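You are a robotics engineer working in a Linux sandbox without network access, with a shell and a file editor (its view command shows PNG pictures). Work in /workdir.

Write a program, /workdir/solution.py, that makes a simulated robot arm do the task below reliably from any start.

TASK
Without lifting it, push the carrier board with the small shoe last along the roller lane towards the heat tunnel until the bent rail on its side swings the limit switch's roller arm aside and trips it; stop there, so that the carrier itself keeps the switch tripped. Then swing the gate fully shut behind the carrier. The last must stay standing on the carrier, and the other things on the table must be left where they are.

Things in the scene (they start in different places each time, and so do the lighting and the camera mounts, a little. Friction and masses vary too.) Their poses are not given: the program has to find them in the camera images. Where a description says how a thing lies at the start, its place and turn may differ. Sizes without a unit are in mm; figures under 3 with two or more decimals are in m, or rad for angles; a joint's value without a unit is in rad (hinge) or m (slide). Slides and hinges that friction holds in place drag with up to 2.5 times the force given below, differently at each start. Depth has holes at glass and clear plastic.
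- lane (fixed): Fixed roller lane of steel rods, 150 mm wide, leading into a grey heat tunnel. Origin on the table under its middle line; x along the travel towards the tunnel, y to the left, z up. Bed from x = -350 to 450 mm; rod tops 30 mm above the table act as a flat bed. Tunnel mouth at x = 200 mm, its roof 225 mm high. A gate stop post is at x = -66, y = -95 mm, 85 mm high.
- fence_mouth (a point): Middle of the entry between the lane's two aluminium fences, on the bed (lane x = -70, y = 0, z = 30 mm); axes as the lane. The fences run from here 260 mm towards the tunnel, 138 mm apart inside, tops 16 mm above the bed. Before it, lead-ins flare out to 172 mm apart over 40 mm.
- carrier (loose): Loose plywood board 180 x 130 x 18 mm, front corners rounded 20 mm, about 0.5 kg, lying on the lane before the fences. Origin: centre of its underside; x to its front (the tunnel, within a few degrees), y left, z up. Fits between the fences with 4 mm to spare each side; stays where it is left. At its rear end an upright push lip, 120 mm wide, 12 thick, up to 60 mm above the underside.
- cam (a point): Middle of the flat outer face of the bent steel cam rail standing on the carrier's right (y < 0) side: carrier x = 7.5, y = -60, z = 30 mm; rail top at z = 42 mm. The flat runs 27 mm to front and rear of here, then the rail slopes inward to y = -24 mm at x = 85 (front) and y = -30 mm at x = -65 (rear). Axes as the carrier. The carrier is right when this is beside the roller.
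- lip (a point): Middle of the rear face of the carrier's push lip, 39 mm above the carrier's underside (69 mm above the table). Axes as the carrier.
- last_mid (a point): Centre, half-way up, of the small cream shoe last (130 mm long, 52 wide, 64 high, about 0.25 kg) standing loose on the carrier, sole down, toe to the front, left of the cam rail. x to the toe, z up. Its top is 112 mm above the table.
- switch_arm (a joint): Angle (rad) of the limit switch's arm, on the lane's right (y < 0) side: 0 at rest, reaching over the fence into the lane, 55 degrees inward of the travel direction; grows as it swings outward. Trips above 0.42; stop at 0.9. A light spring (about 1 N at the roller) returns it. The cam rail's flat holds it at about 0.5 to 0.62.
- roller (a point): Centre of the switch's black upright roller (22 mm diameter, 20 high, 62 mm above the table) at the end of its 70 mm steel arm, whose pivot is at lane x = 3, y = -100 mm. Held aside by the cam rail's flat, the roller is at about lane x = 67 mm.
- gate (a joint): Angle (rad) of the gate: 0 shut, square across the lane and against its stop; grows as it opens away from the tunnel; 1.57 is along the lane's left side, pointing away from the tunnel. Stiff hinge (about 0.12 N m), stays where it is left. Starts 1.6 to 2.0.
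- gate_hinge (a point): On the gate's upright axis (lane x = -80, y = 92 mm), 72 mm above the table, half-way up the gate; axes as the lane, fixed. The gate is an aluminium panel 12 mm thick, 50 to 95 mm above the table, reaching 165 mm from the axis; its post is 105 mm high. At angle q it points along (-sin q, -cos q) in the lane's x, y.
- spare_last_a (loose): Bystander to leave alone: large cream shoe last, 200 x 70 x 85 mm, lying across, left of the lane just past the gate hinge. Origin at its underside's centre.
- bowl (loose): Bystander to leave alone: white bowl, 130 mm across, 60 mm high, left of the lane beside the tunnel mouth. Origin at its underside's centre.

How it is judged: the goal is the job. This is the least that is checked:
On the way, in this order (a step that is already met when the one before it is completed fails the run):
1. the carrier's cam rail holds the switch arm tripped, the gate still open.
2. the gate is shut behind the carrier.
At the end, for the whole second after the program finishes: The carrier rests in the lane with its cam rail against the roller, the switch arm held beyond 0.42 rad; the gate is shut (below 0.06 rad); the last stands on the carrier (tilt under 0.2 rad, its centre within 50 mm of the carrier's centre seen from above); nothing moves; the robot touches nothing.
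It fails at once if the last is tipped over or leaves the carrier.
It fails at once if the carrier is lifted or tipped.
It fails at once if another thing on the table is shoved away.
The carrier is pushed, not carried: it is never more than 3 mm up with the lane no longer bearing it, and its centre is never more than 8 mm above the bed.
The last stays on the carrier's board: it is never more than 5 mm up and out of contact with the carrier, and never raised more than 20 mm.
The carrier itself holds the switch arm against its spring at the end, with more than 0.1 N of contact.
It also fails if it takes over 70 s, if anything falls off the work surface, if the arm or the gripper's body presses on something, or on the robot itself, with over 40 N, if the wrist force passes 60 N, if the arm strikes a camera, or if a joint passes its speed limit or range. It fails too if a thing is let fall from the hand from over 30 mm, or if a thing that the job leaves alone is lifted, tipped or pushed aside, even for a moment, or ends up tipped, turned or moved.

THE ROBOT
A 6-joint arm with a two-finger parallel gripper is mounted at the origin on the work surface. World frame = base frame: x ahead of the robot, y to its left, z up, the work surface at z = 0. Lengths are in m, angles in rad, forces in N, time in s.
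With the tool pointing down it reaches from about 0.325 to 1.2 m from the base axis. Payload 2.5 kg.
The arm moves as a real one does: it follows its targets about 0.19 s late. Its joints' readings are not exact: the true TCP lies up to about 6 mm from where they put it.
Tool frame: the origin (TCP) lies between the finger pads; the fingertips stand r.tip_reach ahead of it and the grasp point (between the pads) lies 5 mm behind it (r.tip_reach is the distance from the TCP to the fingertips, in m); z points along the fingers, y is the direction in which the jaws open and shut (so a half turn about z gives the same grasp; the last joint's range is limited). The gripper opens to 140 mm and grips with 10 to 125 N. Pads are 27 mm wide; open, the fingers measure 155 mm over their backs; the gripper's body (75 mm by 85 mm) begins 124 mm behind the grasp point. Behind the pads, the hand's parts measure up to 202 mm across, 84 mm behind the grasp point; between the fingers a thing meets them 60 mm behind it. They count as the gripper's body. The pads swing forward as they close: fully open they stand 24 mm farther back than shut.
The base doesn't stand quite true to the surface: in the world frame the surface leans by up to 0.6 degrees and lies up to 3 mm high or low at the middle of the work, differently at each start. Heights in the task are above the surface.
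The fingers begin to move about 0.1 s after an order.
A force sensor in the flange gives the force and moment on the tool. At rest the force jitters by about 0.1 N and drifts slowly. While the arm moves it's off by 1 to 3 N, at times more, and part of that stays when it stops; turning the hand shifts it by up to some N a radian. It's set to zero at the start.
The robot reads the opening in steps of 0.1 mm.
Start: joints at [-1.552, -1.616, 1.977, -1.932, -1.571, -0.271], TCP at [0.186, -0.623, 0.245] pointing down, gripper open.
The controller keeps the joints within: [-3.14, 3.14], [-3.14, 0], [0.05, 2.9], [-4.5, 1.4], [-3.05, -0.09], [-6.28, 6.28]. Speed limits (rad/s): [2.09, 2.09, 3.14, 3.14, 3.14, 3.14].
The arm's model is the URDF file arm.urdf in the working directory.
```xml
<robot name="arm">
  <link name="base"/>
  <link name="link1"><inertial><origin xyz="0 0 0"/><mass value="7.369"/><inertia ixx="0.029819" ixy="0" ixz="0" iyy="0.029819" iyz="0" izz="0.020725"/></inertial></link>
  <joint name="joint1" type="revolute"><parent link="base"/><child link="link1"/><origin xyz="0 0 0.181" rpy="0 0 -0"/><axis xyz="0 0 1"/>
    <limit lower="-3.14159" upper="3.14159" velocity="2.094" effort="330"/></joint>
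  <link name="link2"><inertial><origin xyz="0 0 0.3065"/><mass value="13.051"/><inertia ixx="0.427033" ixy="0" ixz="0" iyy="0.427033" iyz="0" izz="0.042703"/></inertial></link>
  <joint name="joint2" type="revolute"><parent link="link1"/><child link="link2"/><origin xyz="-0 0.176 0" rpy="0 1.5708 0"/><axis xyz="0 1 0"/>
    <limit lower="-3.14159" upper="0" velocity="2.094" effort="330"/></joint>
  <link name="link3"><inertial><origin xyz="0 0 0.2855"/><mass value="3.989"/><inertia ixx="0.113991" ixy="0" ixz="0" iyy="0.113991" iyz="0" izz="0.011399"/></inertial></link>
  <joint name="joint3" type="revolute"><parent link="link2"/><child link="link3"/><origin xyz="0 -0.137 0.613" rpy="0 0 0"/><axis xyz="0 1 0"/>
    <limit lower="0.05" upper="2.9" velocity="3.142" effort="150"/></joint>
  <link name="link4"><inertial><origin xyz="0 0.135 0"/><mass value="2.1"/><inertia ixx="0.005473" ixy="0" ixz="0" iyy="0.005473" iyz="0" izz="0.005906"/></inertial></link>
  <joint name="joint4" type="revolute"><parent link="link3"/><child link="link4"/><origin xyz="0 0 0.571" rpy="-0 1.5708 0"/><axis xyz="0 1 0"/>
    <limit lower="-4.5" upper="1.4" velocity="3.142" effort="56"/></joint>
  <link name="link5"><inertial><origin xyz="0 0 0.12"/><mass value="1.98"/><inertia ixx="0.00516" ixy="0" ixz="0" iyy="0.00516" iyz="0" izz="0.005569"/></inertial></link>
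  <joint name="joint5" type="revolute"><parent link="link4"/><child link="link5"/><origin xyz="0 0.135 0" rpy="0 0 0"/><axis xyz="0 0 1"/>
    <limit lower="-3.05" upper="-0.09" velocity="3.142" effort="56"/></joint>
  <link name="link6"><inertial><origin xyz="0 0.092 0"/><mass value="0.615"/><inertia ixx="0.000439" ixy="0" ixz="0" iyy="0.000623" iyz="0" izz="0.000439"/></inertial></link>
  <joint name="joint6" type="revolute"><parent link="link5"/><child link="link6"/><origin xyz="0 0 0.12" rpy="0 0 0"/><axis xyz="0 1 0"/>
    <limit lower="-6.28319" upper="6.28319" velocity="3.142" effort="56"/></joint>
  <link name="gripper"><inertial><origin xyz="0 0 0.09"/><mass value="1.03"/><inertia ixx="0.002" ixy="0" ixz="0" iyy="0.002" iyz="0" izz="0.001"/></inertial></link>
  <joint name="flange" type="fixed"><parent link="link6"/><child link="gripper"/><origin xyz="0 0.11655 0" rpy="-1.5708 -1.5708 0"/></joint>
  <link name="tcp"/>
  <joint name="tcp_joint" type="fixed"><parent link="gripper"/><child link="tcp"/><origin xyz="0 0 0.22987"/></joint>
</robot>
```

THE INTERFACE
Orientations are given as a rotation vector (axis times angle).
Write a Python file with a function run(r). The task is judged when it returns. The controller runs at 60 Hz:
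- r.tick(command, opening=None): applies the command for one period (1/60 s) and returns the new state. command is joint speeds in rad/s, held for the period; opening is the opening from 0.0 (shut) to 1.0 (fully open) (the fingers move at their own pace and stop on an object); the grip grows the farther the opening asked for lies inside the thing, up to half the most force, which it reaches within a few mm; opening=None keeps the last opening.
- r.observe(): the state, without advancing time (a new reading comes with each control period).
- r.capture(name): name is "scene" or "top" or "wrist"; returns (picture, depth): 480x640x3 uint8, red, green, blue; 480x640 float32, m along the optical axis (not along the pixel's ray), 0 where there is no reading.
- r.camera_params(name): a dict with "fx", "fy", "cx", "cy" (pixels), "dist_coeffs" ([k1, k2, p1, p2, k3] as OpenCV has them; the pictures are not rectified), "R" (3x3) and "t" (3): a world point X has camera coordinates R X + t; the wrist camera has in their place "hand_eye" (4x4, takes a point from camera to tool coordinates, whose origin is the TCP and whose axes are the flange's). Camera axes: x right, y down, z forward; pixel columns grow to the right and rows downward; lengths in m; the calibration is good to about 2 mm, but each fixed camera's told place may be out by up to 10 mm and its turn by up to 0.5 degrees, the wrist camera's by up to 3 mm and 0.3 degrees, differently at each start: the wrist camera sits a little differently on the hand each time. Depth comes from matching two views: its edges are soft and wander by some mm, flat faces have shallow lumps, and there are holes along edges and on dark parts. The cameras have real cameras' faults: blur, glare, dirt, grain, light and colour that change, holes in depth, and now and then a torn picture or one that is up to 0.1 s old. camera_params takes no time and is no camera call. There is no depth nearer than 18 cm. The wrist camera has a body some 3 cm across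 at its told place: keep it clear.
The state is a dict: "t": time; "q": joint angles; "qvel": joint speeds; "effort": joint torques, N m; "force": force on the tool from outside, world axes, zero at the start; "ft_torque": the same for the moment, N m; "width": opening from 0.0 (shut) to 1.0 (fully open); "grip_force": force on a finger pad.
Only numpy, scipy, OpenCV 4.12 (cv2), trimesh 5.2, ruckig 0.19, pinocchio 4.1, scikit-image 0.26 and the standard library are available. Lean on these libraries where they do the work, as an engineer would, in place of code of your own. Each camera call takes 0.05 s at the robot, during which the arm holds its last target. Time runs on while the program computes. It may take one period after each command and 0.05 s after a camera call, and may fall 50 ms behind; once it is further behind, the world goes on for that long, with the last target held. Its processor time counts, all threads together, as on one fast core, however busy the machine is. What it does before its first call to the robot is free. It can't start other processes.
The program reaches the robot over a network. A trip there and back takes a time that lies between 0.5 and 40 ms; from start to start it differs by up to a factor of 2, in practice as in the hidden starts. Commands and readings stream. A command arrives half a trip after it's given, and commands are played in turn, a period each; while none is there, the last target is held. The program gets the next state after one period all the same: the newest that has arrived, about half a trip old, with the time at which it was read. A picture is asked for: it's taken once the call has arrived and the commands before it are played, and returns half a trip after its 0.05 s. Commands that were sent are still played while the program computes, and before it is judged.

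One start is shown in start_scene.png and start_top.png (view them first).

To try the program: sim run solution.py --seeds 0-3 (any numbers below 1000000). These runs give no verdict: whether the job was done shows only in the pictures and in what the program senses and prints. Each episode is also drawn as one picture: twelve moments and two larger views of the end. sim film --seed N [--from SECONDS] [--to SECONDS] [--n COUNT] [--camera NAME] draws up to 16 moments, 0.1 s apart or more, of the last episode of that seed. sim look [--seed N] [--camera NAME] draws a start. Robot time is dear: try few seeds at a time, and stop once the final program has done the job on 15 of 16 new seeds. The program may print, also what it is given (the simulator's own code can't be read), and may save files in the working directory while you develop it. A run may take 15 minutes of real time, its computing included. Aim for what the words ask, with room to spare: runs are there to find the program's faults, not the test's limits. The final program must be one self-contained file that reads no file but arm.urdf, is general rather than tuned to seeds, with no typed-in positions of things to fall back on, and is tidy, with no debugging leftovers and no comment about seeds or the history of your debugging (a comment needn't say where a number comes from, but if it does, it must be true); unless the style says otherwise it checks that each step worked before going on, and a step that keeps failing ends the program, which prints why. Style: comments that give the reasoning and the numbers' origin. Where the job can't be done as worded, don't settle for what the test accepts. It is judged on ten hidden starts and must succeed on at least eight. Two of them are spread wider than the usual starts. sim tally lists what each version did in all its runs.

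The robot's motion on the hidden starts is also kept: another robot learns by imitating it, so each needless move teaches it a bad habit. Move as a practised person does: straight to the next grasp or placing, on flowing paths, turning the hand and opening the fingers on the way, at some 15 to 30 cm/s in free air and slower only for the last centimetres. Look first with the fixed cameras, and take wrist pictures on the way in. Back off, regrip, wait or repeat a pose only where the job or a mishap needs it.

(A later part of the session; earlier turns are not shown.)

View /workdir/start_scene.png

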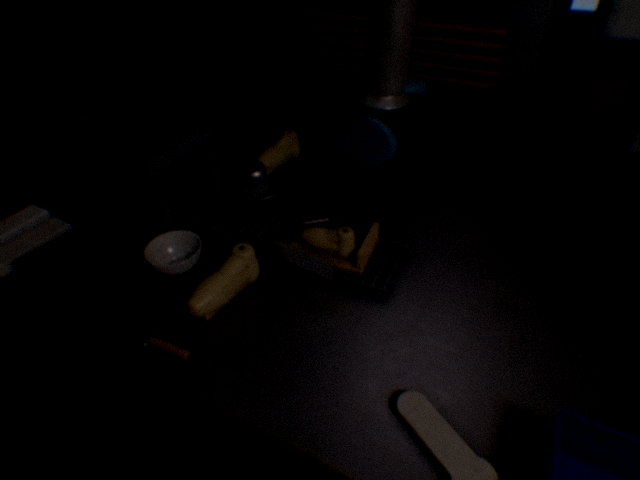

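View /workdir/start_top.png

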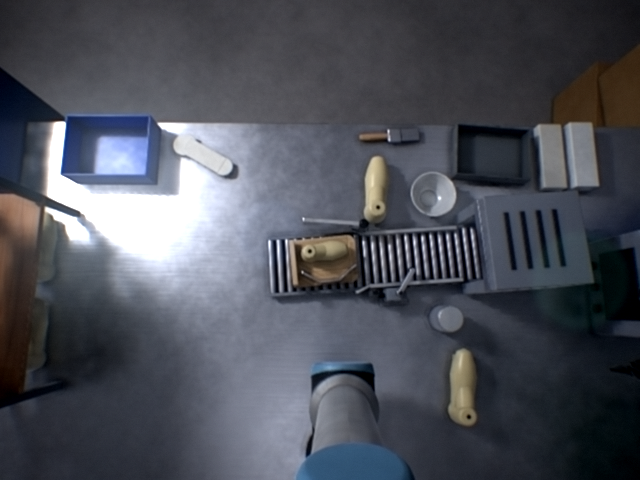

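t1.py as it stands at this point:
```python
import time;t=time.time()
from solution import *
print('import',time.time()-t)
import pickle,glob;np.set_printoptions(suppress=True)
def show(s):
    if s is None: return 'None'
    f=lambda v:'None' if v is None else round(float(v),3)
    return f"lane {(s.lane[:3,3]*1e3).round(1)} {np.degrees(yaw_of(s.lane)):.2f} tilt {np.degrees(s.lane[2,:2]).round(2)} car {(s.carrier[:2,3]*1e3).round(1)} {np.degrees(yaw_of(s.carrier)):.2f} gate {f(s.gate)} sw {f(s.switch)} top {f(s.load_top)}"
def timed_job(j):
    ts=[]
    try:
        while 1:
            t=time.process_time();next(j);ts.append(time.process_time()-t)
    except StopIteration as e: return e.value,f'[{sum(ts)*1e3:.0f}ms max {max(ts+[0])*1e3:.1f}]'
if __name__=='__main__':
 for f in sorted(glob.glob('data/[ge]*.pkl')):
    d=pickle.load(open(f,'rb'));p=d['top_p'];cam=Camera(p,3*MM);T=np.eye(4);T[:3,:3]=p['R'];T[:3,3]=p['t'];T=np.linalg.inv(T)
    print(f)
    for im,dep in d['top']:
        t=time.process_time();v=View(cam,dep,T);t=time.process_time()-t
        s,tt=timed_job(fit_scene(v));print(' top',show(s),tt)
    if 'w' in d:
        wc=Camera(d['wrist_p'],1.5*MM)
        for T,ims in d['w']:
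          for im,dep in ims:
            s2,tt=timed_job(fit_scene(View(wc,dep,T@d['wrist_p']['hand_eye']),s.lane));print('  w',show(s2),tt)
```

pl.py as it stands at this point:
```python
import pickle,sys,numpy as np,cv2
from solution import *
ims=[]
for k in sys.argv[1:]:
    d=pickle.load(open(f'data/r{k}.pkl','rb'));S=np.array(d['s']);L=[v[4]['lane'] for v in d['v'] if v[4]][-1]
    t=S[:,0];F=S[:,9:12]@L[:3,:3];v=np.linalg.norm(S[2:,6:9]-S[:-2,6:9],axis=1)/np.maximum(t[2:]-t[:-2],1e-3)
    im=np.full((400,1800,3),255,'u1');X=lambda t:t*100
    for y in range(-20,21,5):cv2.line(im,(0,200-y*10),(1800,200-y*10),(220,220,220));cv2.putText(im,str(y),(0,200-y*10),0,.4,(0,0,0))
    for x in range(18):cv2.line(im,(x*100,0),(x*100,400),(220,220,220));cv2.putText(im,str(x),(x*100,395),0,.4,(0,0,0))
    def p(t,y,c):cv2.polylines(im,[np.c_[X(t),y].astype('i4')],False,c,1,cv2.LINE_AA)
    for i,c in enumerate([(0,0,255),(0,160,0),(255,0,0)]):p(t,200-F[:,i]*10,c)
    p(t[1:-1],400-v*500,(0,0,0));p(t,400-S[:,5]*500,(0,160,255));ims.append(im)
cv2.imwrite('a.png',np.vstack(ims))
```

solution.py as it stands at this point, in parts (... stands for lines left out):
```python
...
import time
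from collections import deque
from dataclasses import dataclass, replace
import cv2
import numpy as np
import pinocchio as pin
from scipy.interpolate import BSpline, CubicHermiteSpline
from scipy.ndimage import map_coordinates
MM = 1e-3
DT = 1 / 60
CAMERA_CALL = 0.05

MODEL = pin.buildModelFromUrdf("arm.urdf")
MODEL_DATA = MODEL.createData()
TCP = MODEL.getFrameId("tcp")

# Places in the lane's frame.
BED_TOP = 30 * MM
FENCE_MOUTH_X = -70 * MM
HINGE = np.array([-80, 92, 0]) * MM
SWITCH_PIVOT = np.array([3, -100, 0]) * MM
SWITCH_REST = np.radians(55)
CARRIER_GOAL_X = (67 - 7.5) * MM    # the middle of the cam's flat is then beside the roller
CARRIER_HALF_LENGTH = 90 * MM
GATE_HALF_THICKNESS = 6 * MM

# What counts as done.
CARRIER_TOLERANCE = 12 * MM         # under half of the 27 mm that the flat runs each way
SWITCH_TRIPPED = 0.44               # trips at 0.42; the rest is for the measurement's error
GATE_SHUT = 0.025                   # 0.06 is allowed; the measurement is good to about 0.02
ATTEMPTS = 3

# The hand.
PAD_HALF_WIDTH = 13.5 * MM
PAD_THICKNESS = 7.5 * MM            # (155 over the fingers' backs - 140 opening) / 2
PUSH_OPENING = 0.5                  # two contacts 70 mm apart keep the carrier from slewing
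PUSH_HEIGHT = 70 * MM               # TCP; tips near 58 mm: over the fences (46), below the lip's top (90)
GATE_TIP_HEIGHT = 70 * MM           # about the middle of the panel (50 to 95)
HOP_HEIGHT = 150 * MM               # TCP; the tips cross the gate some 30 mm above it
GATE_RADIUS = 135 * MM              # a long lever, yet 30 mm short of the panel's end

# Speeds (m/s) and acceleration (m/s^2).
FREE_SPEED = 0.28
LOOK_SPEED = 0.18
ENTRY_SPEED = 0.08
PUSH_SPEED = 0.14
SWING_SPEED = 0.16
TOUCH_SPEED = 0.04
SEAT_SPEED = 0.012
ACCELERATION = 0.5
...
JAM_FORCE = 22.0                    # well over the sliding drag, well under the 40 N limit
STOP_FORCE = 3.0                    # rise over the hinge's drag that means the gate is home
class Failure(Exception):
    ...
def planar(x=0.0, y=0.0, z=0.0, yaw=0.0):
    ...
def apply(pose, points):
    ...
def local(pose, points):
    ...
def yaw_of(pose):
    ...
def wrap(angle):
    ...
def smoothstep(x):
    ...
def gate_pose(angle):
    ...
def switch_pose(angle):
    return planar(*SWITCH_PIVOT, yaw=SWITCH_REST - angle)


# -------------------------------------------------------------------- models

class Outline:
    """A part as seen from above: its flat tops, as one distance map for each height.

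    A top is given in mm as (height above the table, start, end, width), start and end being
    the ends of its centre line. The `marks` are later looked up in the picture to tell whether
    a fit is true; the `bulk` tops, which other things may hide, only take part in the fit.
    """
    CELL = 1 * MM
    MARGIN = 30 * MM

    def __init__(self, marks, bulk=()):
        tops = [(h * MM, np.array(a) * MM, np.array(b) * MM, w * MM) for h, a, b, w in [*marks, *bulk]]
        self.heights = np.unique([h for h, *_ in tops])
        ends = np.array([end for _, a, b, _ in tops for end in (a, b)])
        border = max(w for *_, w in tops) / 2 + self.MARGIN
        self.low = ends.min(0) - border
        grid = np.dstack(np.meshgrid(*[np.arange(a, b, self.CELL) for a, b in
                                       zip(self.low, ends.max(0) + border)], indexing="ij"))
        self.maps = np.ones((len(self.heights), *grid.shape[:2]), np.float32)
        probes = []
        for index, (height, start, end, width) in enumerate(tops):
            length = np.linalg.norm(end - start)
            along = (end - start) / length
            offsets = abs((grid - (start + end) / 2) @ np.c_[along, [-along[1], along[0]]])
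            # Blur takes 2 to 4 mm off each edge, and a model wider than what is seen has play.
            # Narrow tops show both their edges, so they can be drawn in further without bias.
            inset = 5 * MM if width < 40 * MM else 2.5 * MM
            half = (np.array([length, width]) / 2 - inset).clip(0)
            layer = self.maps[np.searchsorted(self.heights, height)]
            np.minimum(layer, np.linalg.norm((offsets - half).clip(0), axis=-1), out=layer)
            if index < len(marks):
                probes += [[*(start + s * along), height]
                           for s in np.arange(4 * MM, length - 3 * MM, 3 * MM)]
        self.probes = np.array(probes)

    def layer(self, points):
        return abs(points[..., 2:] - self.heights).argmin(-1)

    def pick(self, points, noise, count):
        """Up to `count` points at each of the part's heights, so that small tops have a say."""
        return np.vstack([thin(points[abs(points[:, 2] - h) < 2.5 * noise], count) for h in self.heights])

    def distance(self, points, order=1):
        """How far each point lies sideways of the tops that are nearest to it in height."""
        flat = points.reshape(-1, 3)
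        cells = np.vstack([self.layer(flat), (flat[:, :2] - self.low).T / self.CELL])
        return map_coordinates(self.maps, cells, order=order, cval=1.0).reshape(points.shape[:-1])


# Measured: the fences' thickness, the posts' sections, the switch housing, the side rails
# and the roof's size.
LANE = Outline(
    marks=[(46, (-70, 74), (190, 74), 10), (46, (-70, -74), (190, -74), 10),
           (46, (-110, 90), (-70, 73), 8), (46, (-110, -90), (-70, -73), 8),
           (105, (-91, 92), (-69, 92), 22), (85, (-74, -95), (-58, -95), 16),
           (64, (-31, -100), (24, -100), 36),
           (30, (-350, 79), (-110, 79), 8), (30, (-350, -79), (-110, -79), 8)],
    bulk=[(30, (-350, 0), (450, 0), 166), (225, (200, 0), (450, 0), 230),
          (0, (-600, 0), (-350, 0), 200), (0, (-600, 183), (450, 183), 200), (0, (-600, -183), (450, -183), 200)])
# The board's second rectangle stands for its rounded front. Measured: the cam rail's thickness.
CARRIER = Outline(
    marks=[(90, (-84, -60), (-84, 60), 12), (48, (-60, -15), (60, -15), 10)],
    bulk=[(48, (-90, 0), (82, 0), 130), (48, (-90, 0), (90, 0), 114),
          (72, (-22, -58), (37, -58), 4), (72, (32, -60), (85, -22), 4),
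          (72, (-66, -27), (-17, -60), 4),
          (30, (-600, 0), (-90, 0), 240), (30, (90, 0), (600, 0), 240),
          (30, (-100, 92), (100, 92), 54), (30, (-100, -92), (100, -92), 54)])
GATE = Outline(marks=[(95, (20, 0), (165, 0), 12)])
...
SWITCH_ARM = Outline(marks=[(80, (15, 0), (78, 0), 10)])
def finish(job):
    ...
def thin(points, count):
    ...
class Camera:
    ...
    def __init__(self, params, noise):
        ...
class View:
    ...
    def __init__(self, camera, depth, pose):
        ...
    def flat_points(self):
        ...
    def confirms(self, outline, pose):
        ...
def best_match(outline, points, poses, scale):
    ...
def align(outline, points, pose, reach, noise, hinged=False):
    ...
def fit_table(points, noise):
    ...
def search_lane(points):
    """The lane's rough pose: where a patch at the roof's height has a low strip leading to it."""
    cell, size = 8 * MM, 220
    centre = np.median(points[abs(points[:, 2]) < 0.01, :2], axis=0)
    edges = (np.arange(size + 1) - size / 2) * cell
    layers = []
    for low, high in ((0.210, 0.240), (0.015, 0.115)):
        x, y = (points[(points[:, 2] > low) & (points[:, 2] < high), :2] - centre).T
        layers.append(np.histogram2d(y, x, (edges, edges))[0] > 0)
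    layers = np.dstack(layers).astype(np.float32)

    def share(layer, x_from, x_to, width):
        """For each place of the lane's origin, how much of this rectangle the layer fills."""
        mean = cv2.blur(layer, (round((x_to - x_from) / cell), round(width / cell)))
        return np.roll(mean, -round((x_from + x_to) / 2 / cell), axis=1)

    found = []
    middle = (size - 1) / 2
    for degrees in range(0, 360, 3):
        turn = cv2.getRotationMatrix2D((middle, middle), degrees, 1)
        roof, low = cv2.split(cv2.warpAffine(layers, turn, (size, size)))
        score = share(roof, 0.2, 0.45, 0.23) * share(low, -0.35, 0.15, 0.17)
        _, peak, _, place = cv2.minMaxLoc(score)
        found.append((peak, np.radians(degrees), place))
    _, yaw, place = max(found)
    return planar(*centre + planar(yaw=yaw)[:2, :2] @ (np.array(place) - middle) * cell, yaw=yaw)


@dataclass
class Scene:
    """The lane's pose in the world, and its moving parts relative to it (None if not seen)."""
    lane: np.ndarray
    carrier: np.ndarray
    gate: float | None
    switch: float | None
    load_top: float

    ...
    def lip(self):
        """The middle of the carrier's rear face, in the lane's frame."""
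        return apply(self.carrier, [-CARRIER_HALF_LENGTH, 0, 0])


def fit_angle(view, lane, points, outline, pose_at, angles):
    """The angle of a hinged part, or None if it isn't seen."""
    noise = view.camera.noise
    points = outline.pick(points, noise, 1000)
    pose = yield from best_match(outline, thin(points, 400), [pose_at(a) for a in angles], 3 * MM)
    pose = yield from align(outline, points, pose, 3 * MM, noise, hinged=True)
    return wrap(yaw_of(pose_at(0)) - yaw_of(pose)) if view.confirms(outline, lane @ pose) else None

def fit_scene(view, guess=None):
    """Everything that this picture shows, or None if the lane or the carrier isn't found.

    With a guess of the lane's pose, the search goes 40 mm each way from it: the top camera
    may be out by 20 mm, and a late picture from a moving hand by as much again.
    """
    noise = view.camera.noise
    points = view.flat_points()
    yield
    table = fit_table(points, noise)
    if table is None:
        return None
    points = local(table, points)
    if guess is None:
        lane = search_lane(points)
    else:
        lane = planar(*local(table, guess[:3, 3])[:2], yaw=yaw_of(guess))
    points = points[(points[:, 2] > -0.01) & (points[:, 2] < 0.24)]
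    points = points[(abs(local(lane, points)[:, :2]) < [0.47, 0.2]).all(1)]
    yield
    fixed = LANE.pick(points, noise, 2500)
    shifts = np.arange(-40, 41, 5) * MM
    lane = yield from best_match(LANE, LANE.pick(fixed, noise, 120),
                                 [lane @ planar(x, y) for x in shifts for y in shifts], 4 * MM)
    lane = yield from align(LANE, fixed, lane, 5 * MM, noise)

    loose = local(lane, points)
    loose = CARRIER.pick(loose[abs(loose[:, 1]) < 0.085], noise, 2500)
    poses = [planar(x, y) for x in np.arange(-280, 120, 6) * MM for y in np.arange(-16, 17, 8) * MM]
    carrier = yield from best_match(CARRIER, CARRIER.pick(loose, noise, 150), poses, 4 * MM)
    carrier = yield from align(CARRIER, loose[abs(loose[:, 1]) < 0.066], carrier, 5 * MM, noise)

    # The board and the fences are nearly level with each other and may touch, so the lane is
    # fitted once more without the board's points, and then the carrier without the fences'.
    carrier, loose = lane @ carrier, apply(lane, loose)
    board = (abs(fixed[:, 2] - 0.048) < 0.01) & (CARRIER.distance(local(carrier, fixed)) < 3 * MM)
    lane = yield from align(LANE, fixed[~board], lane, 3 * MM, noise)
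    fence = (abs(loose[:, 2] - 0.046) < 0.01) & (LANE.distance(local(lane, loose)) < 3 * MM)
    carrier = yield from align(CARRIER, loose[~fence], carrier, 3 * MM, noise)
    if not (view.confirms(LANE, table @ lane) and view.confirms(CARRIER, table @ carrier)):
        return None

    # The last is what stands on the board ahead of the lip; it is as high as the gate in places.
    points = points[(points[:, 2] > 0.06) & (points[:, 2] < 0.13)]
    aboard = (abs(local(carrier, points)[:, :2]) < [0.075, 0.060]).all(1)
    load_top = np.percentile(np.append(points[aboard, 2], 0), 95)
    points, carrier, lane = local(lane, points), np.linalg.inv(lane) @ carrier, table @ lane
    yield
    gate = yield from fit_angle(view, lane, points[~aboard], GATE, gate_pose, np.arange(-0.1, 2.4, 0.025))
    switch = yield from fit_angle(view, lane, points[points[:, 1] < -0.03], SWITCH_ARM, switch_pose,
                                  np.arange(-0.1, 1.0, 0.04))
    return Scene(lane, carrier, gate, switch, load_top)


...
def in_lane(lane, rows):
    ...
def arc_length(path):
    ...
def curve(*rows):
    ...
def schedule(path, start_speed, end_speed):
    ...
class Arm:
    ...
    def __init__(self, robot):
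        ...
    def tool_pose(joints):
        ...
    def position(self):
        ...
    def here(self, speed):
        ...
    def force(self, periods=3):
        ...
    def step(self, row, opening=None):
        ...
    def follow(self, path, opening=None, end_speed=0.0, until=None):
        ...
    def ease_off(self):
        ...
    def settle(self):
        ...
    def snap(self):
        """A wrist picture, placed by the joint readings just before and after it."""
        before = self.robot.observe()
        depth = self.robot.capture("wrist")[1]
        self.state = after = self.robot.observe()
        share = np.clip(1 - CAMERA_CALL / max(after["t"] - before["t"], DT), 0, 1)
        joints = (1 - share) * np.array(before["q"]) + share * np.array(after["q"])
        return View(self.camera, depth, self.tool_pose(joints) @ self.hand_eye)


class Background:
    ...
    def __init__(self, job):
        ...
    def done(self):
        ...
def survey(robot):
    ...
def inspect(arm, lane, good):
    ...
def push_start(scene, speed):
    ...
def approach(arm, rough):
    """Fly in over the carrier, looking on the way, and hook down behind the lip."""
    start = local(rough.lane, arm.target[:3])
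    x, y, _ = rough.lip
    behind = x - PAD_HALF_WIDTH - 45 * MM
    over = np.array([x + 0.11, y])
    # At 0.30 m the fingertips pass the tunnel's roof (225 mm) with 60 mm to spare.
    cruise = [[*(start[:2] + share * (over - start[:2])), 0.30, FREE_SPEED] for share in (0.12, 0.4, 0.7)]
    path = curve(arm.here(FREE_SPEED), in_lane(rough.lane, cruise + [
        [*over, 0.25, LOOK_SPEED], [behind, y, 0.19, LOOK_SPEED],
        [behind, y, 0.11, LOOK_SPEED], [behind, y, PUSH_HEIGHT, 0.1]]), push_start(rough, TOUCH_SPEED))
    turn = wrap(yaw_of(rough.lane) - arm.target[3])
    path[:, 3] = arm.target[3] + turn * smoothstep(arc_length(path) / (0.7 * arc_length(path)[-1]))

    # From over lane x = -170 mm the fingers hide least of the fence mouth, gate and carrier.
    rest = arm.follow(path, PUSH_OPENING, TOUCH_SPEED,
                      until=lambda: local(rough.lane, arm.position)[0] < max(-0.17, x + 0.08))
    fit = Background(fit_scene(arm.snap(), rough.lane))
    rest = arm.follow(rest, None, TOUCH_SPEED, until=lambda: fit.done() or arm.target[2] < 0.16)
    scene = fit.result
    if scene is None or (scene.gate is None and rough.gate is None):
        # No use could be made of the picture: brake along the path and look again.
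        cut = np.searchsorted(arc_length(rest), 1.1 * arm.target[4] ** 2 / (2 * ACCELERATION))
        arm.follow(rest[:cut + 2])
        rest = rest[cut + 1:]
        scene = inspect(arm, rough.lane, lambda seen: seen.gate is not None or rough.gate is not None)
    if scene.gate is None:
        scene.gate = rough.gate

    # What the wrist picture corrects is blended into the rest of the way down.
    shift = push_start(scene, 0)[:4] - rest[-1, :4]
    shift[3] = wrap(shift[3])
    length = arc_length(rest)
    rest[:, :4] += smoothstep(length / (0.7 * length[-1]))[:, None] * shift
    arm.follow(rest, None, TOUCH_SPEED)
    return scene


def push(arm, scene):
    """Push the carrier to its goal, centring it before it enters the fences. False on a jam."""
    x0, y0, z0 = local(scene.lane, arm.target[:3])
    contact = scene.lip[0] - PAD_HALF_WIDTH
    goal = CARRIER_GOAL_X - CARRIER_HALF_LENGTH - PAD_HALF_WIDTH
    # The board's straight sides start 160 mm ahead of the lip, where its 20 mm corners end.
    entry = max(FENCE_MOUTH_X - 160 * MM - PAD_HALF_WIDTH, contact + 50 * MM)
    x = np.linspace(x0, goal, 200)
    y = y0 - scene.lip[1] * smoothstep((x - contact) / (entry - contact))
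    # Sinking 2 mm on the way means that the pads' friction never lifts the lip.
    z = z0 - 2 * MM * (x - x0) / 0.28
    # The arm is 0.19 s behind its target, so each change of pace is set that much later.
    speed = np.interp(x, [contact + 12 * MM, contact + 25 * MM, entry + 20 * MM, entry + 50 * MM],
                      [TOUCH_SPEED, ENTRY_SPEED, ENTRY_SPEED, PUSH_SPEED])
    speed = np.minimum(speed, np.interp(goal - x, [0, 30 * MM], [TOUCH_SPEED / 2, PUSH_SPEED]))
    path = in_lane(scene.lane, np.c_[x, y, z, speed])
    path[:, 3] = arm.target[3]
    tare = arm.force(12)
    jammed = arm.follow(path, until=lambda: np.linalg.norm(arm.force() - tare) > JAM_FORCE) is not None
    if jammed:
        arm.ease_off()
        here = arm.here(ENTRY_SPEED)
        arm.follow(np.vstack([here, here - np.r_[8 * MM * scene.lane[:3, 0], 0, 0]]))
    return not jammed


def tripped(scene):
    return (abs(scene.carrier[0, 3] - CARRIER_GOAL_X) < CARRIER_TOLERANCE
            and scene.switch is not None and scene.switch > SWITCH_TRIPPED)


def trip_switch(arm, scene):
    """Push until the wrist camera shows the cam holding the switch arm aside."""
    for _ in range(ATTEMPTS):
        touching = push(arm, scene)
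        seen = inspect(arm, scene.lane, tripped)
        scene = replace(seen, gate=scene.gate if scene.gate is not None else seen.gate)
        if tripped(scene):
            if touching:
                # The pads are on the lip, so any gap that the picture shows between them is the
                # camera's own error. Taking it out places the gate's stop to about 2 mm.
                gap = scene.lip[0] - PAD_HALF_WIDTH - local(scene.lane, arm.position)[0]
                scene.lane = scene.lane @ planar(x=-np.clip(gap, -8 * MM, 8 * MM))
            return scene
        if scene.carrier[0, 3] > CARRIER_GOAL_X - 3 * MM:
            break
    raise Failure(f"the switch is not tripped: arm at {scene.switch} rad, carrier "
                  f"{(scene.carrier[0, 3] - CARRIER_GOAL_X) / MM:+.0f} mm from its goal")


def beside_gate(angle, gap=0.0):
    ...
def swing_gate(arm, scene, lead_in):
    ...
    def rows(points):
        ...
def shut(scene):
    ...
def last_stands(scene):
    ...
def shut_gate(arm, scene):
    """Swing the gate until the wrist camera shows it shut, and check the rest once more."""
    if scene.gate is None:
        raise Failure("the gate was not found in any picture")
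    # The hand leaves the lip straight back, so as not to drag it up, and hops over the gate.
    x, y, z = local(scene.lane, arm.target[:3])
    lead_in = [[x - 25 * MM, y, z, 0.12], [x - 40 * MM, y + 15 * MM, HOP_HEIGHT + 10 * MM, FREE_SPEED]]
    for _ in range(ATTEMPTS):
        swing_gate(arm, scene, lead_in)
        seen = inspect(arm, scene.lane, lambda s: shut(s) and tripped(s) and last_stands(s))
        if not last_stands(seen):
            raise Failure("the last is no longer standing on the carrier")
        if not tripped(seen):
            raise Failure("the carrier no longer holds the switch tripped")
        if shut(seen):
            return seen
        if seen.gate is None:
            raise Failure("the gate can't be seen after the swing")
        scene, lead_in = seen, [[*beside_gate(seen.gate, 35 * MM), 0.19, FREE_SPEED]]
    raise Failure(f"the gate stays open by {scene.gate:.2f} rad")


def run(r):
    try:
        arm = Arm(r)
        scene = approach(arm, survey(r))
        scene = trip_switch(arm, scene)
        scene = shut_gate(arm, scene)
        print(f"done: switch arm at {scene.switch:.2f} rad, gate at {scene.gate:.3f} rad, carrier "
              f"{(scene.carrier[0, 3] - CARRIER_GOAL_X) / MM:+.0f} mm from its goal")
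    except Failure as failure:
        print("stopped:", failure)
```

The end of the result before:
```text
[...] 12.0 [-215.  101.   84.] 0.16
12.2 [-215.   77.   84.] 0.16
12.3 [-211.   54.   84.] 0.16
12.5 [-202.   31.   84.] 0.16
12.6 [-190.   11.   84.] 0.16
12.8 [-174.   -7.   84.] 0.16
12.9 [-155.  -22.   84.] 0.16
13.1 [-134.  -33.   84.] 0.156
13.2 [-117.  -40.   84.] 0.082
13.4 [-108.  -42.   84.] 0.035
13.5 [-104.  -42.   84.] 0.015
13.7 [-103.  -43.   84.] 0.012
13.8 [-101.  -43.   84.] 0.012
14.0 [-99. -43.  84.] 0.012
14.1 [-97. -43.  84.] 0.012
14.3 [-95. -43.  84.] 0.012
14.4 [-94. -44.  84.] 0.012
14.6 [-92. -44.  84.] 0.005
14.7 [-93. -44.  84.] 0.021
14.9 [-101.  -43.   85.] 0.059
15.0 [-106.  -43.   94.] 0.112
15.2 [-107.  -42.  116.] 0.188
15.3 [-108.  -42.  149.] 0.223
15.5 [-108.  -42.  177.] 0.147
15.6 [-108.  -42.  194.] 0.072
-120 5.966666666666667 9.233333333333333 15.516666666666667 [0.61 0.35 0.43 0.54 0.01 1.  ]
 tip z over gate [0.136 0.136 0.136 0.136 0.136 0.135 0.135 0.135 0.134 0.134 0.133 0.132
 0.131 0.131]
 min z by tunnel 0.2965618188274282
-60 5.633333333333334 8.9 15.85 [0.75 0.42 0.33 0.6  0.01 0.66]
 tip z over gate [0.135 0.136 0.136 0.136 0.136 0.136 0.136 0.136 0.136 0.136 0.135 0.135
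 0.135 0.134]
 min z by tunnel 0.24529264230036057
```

```bash
cd /workdir; cat > fa.py <<'E'
_f2=fit_scene;N=[0]
def fit_scene(view,guess=None):
    s=yield from _f2(view,guess)
    N[0]+=1
    if N[0]==2: return None
    if N[0]==3: s.carrier=planar(y=.007)@s.carrier
    return s
E
cat > fb.py <<'E'
_f2=fit_scene;N=[0]
def fit_scene(view,guess=None):
    s=yield from _f2(view,guess)
    N[0]+=1
    if N[0]==2: s.lane=s.lane@planar(-.018,.003,-.005);s.carrier=planar(y=-.007)@s.carrier
    return s
_sw=swing_gate;K=[0]
def swing_gate(arm,scene,lead):
    K[0]+=1
    _sw(arm,replace(scene,lane=scene.lane@planar(-.02)) if K[0]==1 else scene,lead)
E
cat solution.py tail.py fa.py > devA.py; cat solution.py tail.py fb.py > devB.py; sim run devA.py --seeds 3; sim run devB.py --seeds 4
```

```text
seed 3: ran (17.62 s, 0.41 s of it while the program computed)
  peaks (forces smoothed over 0.04 s; joint_speed as a share of its limit): {'wrist_N': 14.84, 'joint_speed': 0.29}
  printed:
    done: switch arm at 0.58 rad, gate at -0.013 rad, carrier -7 mm from its goal
    0.0 lane [ 512.  -144.2    4. ] -87.39 car [-210.7    2.2] -2.17 gate 1.763 sw -0.006 top 0.112
    3.8 lane [ 509.  -139.6   -3.5] -88.61 car [-209.    -0.5] -2.72 gate 1.758 sw None top 0.112
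    4.5 lane [ 508.4 -135.8   -2.8] -88.40 car [-204.4    0.3] -2.48 gate 1.768 sw None top 0.113
    9.7 lane [ 510.1 -143.1   -3.4] -88.89 car [51.4 -2.6] 0.89 gate None sw 0.572 top 0.073
    16.2 lane [ 509.  -142.    -3.1] -88.65 car [52.5 -4.9] 0.19 gate -0.013 sw 0.578 top 0.113
    log 56529
seed 3 drawn, picture: /workdir/pics/film_12_3.png
1 run
seed 4: ran (22.83 s, 0.75 s of it while the program computed)
  peaks (forces smoothed over 0.04 s; joint_speed as a share of its limit): {'wrist_N': 11.11, 'joint_speed': 0.28}
  printed:
    done: switch arm at 0.48 rad, gate at -0.012 rad, carrier +1 mm from its goal
    0.0 lane [ 538.2 -116.6   -6.6] -102.02 car [-198.     0.7] -3.12 gate 1.756 sw -0.001 top 0.11
    4.1 lane [ 542.6 -118.3   -0.7] -102.91 car [-193.4   -1.3] -2.15 gate 1.754 sw None top 0.113
    8.9 lane [ 543.4 -120.7   -0.7] -102.84 car [39.2  4.9] 0.41 gate None sw 0.416 top 0.073
    8.9 lane [ 543.4 -120.7   -0.7] -102.89 car [39.7  4.9] 0.31 gate None sw 0.409 top 0.073
    8.9 lane [ 543.3 -120.8   -0.7] -102.84 car [39.6  4.9] 0.26 gate None sw 0.419 top 0.073
    10.2 lane [ 543.1 -120.1   -0.7] -102.61 car [60.   3.6] 0.18 gate None sw 0.47 top 0.073
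    17.3 lane [ 542.3 -119.7   -0.7] -102.94 car [59.8  5.1] 0.47 gate 0.082 sw 0.473 top 0.113
    17.3 lane [ 542.3 -119.7   -0.7] -102.94 car [59.8  5.1] 0.39 gate 0.084 sw 0.469 top 0.114
    17.3 lane [ 542.4 -119.5   -0.6] -102.92 car [59.8  5.1] 0.44 gate 0.081 sw 0.478 top 0.114
    21.4 lane [ 542.3 -119.8   -0.8] -102.95 car [60.   5.3] 0.17 gate -0.012 sw 0.476 top 0.114
    log 61792
seed 4 drawn, picture: /workdir/pics/film_13_4.png
1 run
```

```bash
cd /workdir; cat > t7.py <<'E'
from t1 import *
d=pickle.load(open('data/r61792.pkl','rb'));wc=Camera(d['p']['wrist'],1.5*MM);row=[]
for i in (2,5,6):
    t,dep,pose,g,s=d['v'][i];P=local(s['lane'],View(wc,dep,pose).flat_points());S=4
    im=np.zeros((220*S,160*S,3),'u1');col=cv2.applyColorMap(np.clip(P[:,2]/.12*255,0,255).astype('u1')[:,None],cv2.COLORMAP_TURBO)[:,0]
    px=lambda p:(int((p[0]*1e3+60)*S),int((90-p[1]*1e3)*S))
    for n in np.argsort(P[:,2]):cv2.circle(im,px(P[n]),2,col[n].tolist(),-1)
    e=apply(switch_pose(s['switch']),[.07,0,0]);cv2.line(im,px(SWITCH_PIVOT),px(e),(255,255,255));cv2.circle(im,px(e),11*S,(255,255,255))
    cv2.polylines(im,[np.array([px(apply(s['carrier'],np.r_[p,0]*MM)) for p in [(-65,-30),(-19.5,-60),(34.5,-60),(85,-24)]])],False,(255,255,255))
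    row.append(im)
cv2.imwrite('b.png',np.hstack(row))
E
python t7.py; python pl.py 56529 61792
```

View /workdir/b.png

View /workdir/a.png

```text
import 2.1722328662872314
```

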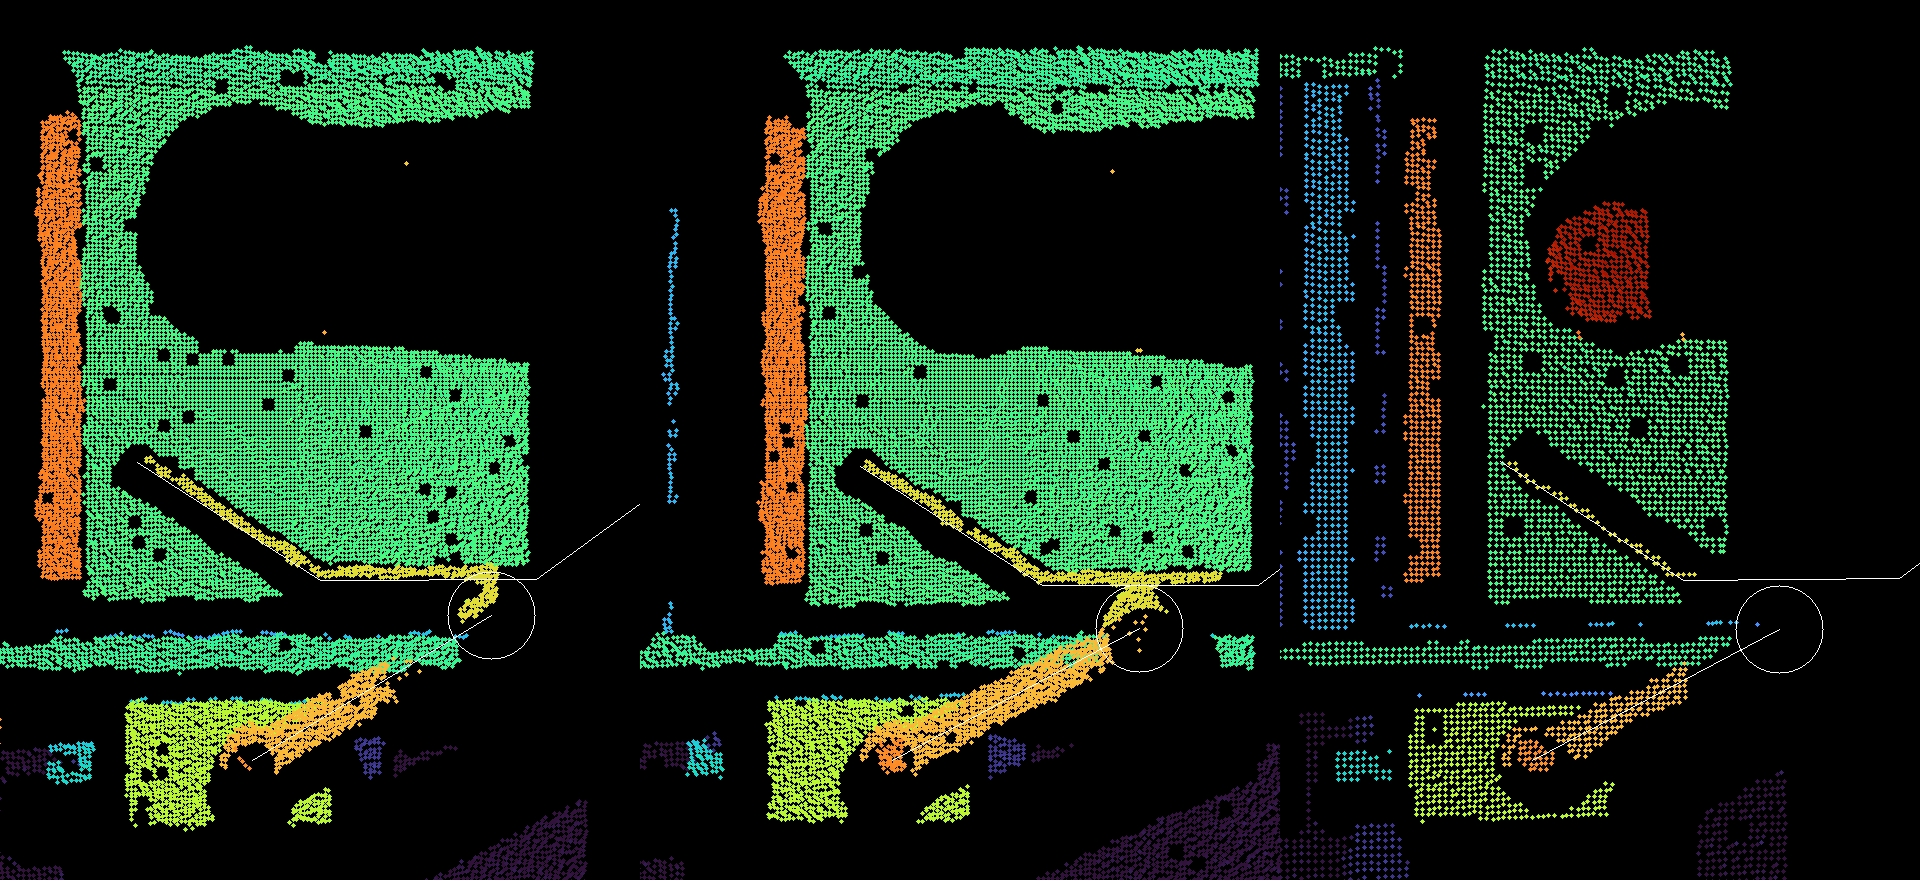

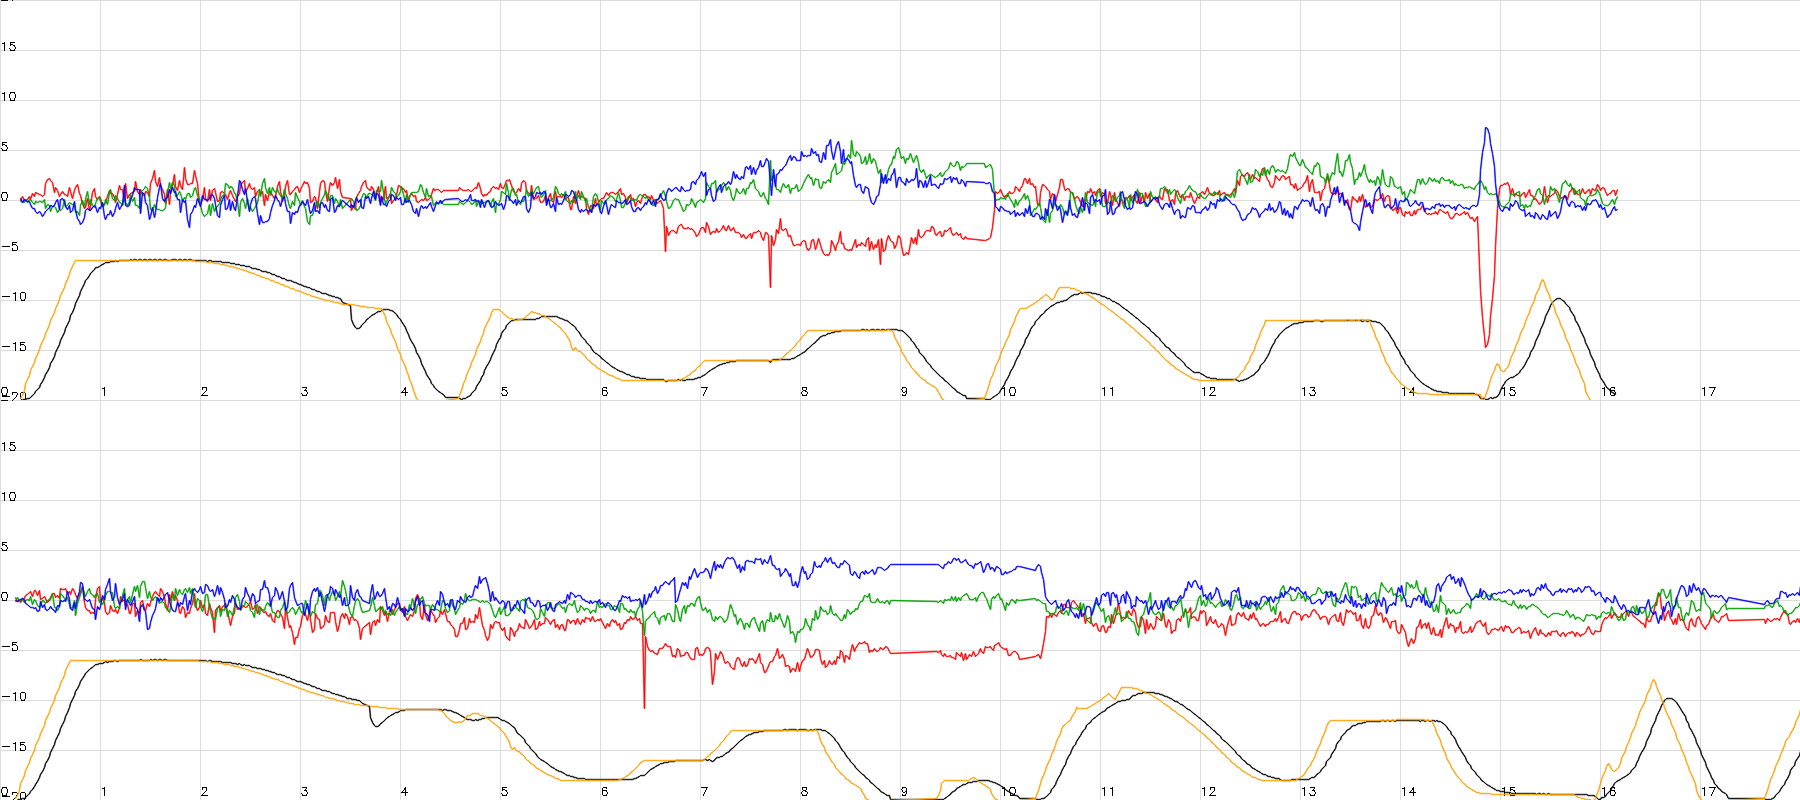

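```bash
cd /workdir; python - <<'E'
s=open('solution.py').read()
def rep(a,b):
    global s
    assert s.count(a)==1,a
    s=s.replace(a,b)
rep("BED_TOP = 30 * MM\n","")
rep("PUSH_HEIGHT = 70 * MM               # TCP; tips near 58 mm: over the fences (46), below the lip's top (90)\n",
"""PUSH_HEIGHT = 79 * MM               # TCP; the tips are then near the lip's middle (69 mm), and the
                                    # switch arm lies beyond the wrist camera's 18 cm blind range
""")
rep("SWITCH_TRIPPED = 0.44               # trips at 0.42; the rest is for the measurement's error","SWITCH_TRIPPED = 0.42")
rep('''def tripped(scene):
    return (abs(scene.carrier[0, 3] - CARRIER_GOAL_X) < CARRIER_TOLERANCE
            and scene.switch is not None and scene.switch > SWITCH_TRIPPED)
''','''def tripped(scene):
    """Is the cam's flat beside the roller, and the arm swung aside?

    The thin steel arm can be lost in a hole in the depth. The carrier's place then decides alone:
    between the fences, the flat can't be there without holding the roller aside.
    """
    return (abs(scene.shortfall) < CARRIER_TOLERANCE
            and (scene.switch is None or scene.switch > SWITCH_TRIPPED))
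''')
rep('''        return apply(self.carrier, [-CARRIER_HALF_LENGTH, 0, 0])
''','''        return apply(self.carrier, [-CARRIER_HALF_LENGTH, 0, 0])

    @property
    def shortfall(self):
        """How far the carrier still has to go."""
        return CARRIER_GOAL_X - self.carrier[0, 3]

    def __str__(self):
        switch, gate = ("not seen" if a is None else f"at {a:.3f} rad" for a in (self.switch, self.gate))
        return f"carrier {-self.shortfall / MM:+.0f} mm from its goal, switch arm {switch}, gate {gate}"
''')
rep("        if scene.carrier[0, 3] > CARRIER_GOAL_X - 3 * MM:\n            break\n","        if scene.shortfall < 3 * MM:    # more pushing would not help\n            break\n")
rep('''f"the switch is not tripped: arm at {scene.switch} rad, carrier "
                  f"{(scene.carrier[0, 3] - CARRIER_GOAL_X) / MM:+.0f} mm from its goal")''','''f"the switch is not tripped ({scene})")''')
rep('''        print(f"done: switch arm at {scene.switch:.2f} rad, gate at {scene.gate:.3f} rad, carrier "
              f"{(scene.carrier[0, 3] - CARRIER_GOAL_X) / MM:+.0f} mm from its goal")''','''        print("done:", scene)''')
rep('raise Failure("the carrier no longer holds the switch tripped")','raise Failure(f"the carrier no longer holds the switch tripped ({seen})")')
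rep("[behind, y, 0.11, LOOK_SPEED]","[behind, y, 0.12, LOOK_SPEED]")
rep("""    a fit is true; the `bulk` tops, which other things may hide, only take part in the fit.
""","""    a fit is true; the `bulk` tops, which other things may hide, only take part in the fit.
    The bulk includes the ground around the part, so that seeing it where the part should be
    counts against a pose.
""")
rep("""          (0, (-600, 0), (-350, 0), 200), (0, (-600, 183), (450, 183), 200), (0, (-600, -183), (450, -183), 200)])""",
"""          (0, (-600, 0), (-350, 0), 200),
          (0, (-600, 183), (450, 183), 200), (0, (-600, -183), (450, -183), 200)])""")
rep("""    load_top: float
""","""    load_top: float     # height of what stands on the carrier
""")
rep("""    # The last is what stands on the board ahead of the lip; it is as high as the gate in places.
""","""    # The last stands on the board ahead of the lip. It is as high as the gate in places, so its
    # points are kept out of the gate's fit.
""")
rep("""        share = np.clip(1 - CAMERA_CALL""","""        # The picture is taken as the camera call's 0.05 s begin.
        share = np.clip(1 - CAMERA_CALL""")
rep("    # From over lane x = -170 mm the fingers hide least of the fence mouth, gate and carrier.","    # From over lane x = -170 mm the fence mouth, the gate and the carrier are all in the picture.")
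rep("    # The arm is 0.19 s behind its target, so each change of pace is set that much later.\n","    # Gently on to the lip and through the lead-ins, then faster. The arm is 0.19 s behind its\n    # target, so each change of pace is set a little past the place that calls for it.\n")
open('solution.py','w').write(s)
E
python -m pyflakes solution.py 2>/dev/null; python t4.py | grep -A1 '^-'; sim run solution.py --seeds 100-103
```

```text
-90 5.85 9.116666666666667 15.7 [0.68 0.39 0.39 0.57 0.01 0.81]
 tip z over gate [0.136 0.136 0.136 0.136 0.136 0.136 0.136 0.135 0.135 0.134 0.134 0.133
--
-120 5.933333333333334 9.2 15.45 [0.61 0.35 0.43 0.54 0.01 1.01]
 tip z over gate [0.136 0.136 0.136 0.136 0.136 0.136 0.135 0.135 0.134 0.134 0.133 0.132
--
-60 5.6 8.866666666666667 15.783333333333333 [0.75 0.42 0.32 0.6  0.01 0.66]
 tip z over gate [0.136 0.136 0.136 0.136 0.136 0.136 0.136 0.136 0.136 0.136 0.135 0.135
seed 100: ran (17.07 s, 0.28 s of it while the program computed)
  peaks (forces smoothed over 0.04 s; joint_speed as a share of its limit): {'wrist_N': 13.19, 'joint_speed': 0.3}
  printed:
    done: carrier -3 mm from its goal, switch arm at 0.563 rad, gate at -0.017 rad
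seed 101: ran (17.22 s, 0.34 s of it while the program computed)
  peaks (forces smoothed over 0.04 s; joint_speed as a share of its limit): {'wrist_N': 12.96, 'joint_speed': 0.33}
  printed:
    done: carrier -3 mm from its goal, switch arm at 0.542 rad, gate at -0.020 rad
seed 102: ran (16.76 s, 0.3 s of it while the program computed)
  peaks (forces smoothed over 0.04 s; joint_speed as a share of its limit): {'wrist_N': 12.45, 'joint_speed': 0.28}
  printed:
    done: carrier -0 mm from its goal, switch arm at 0.551 rad, gate at -0.014 rad
seed 103: ran (16.5 s, 0.26 s of it while the program computed)
  peaks (forces smoothed over 0.04 s; joint_speed as a share of its limit): {'wrist_N': 14.08, 'joint_speed': 0.32}
  printed:
    done: carrier -4 mm from its goal, switch arm at 0.534 rad, gate at -0.017 rad
seed 100 drawn, picture: /workdir/pics/film_17_100.png
seed 101 drawn, picture: /workdir/pics/film_17_101.png
seed 102 drawn, picture: /workdir/pics/film_17_102.png
seed 103 drawn, picture: /workdir/pics/film_17_103.png
4 run
```

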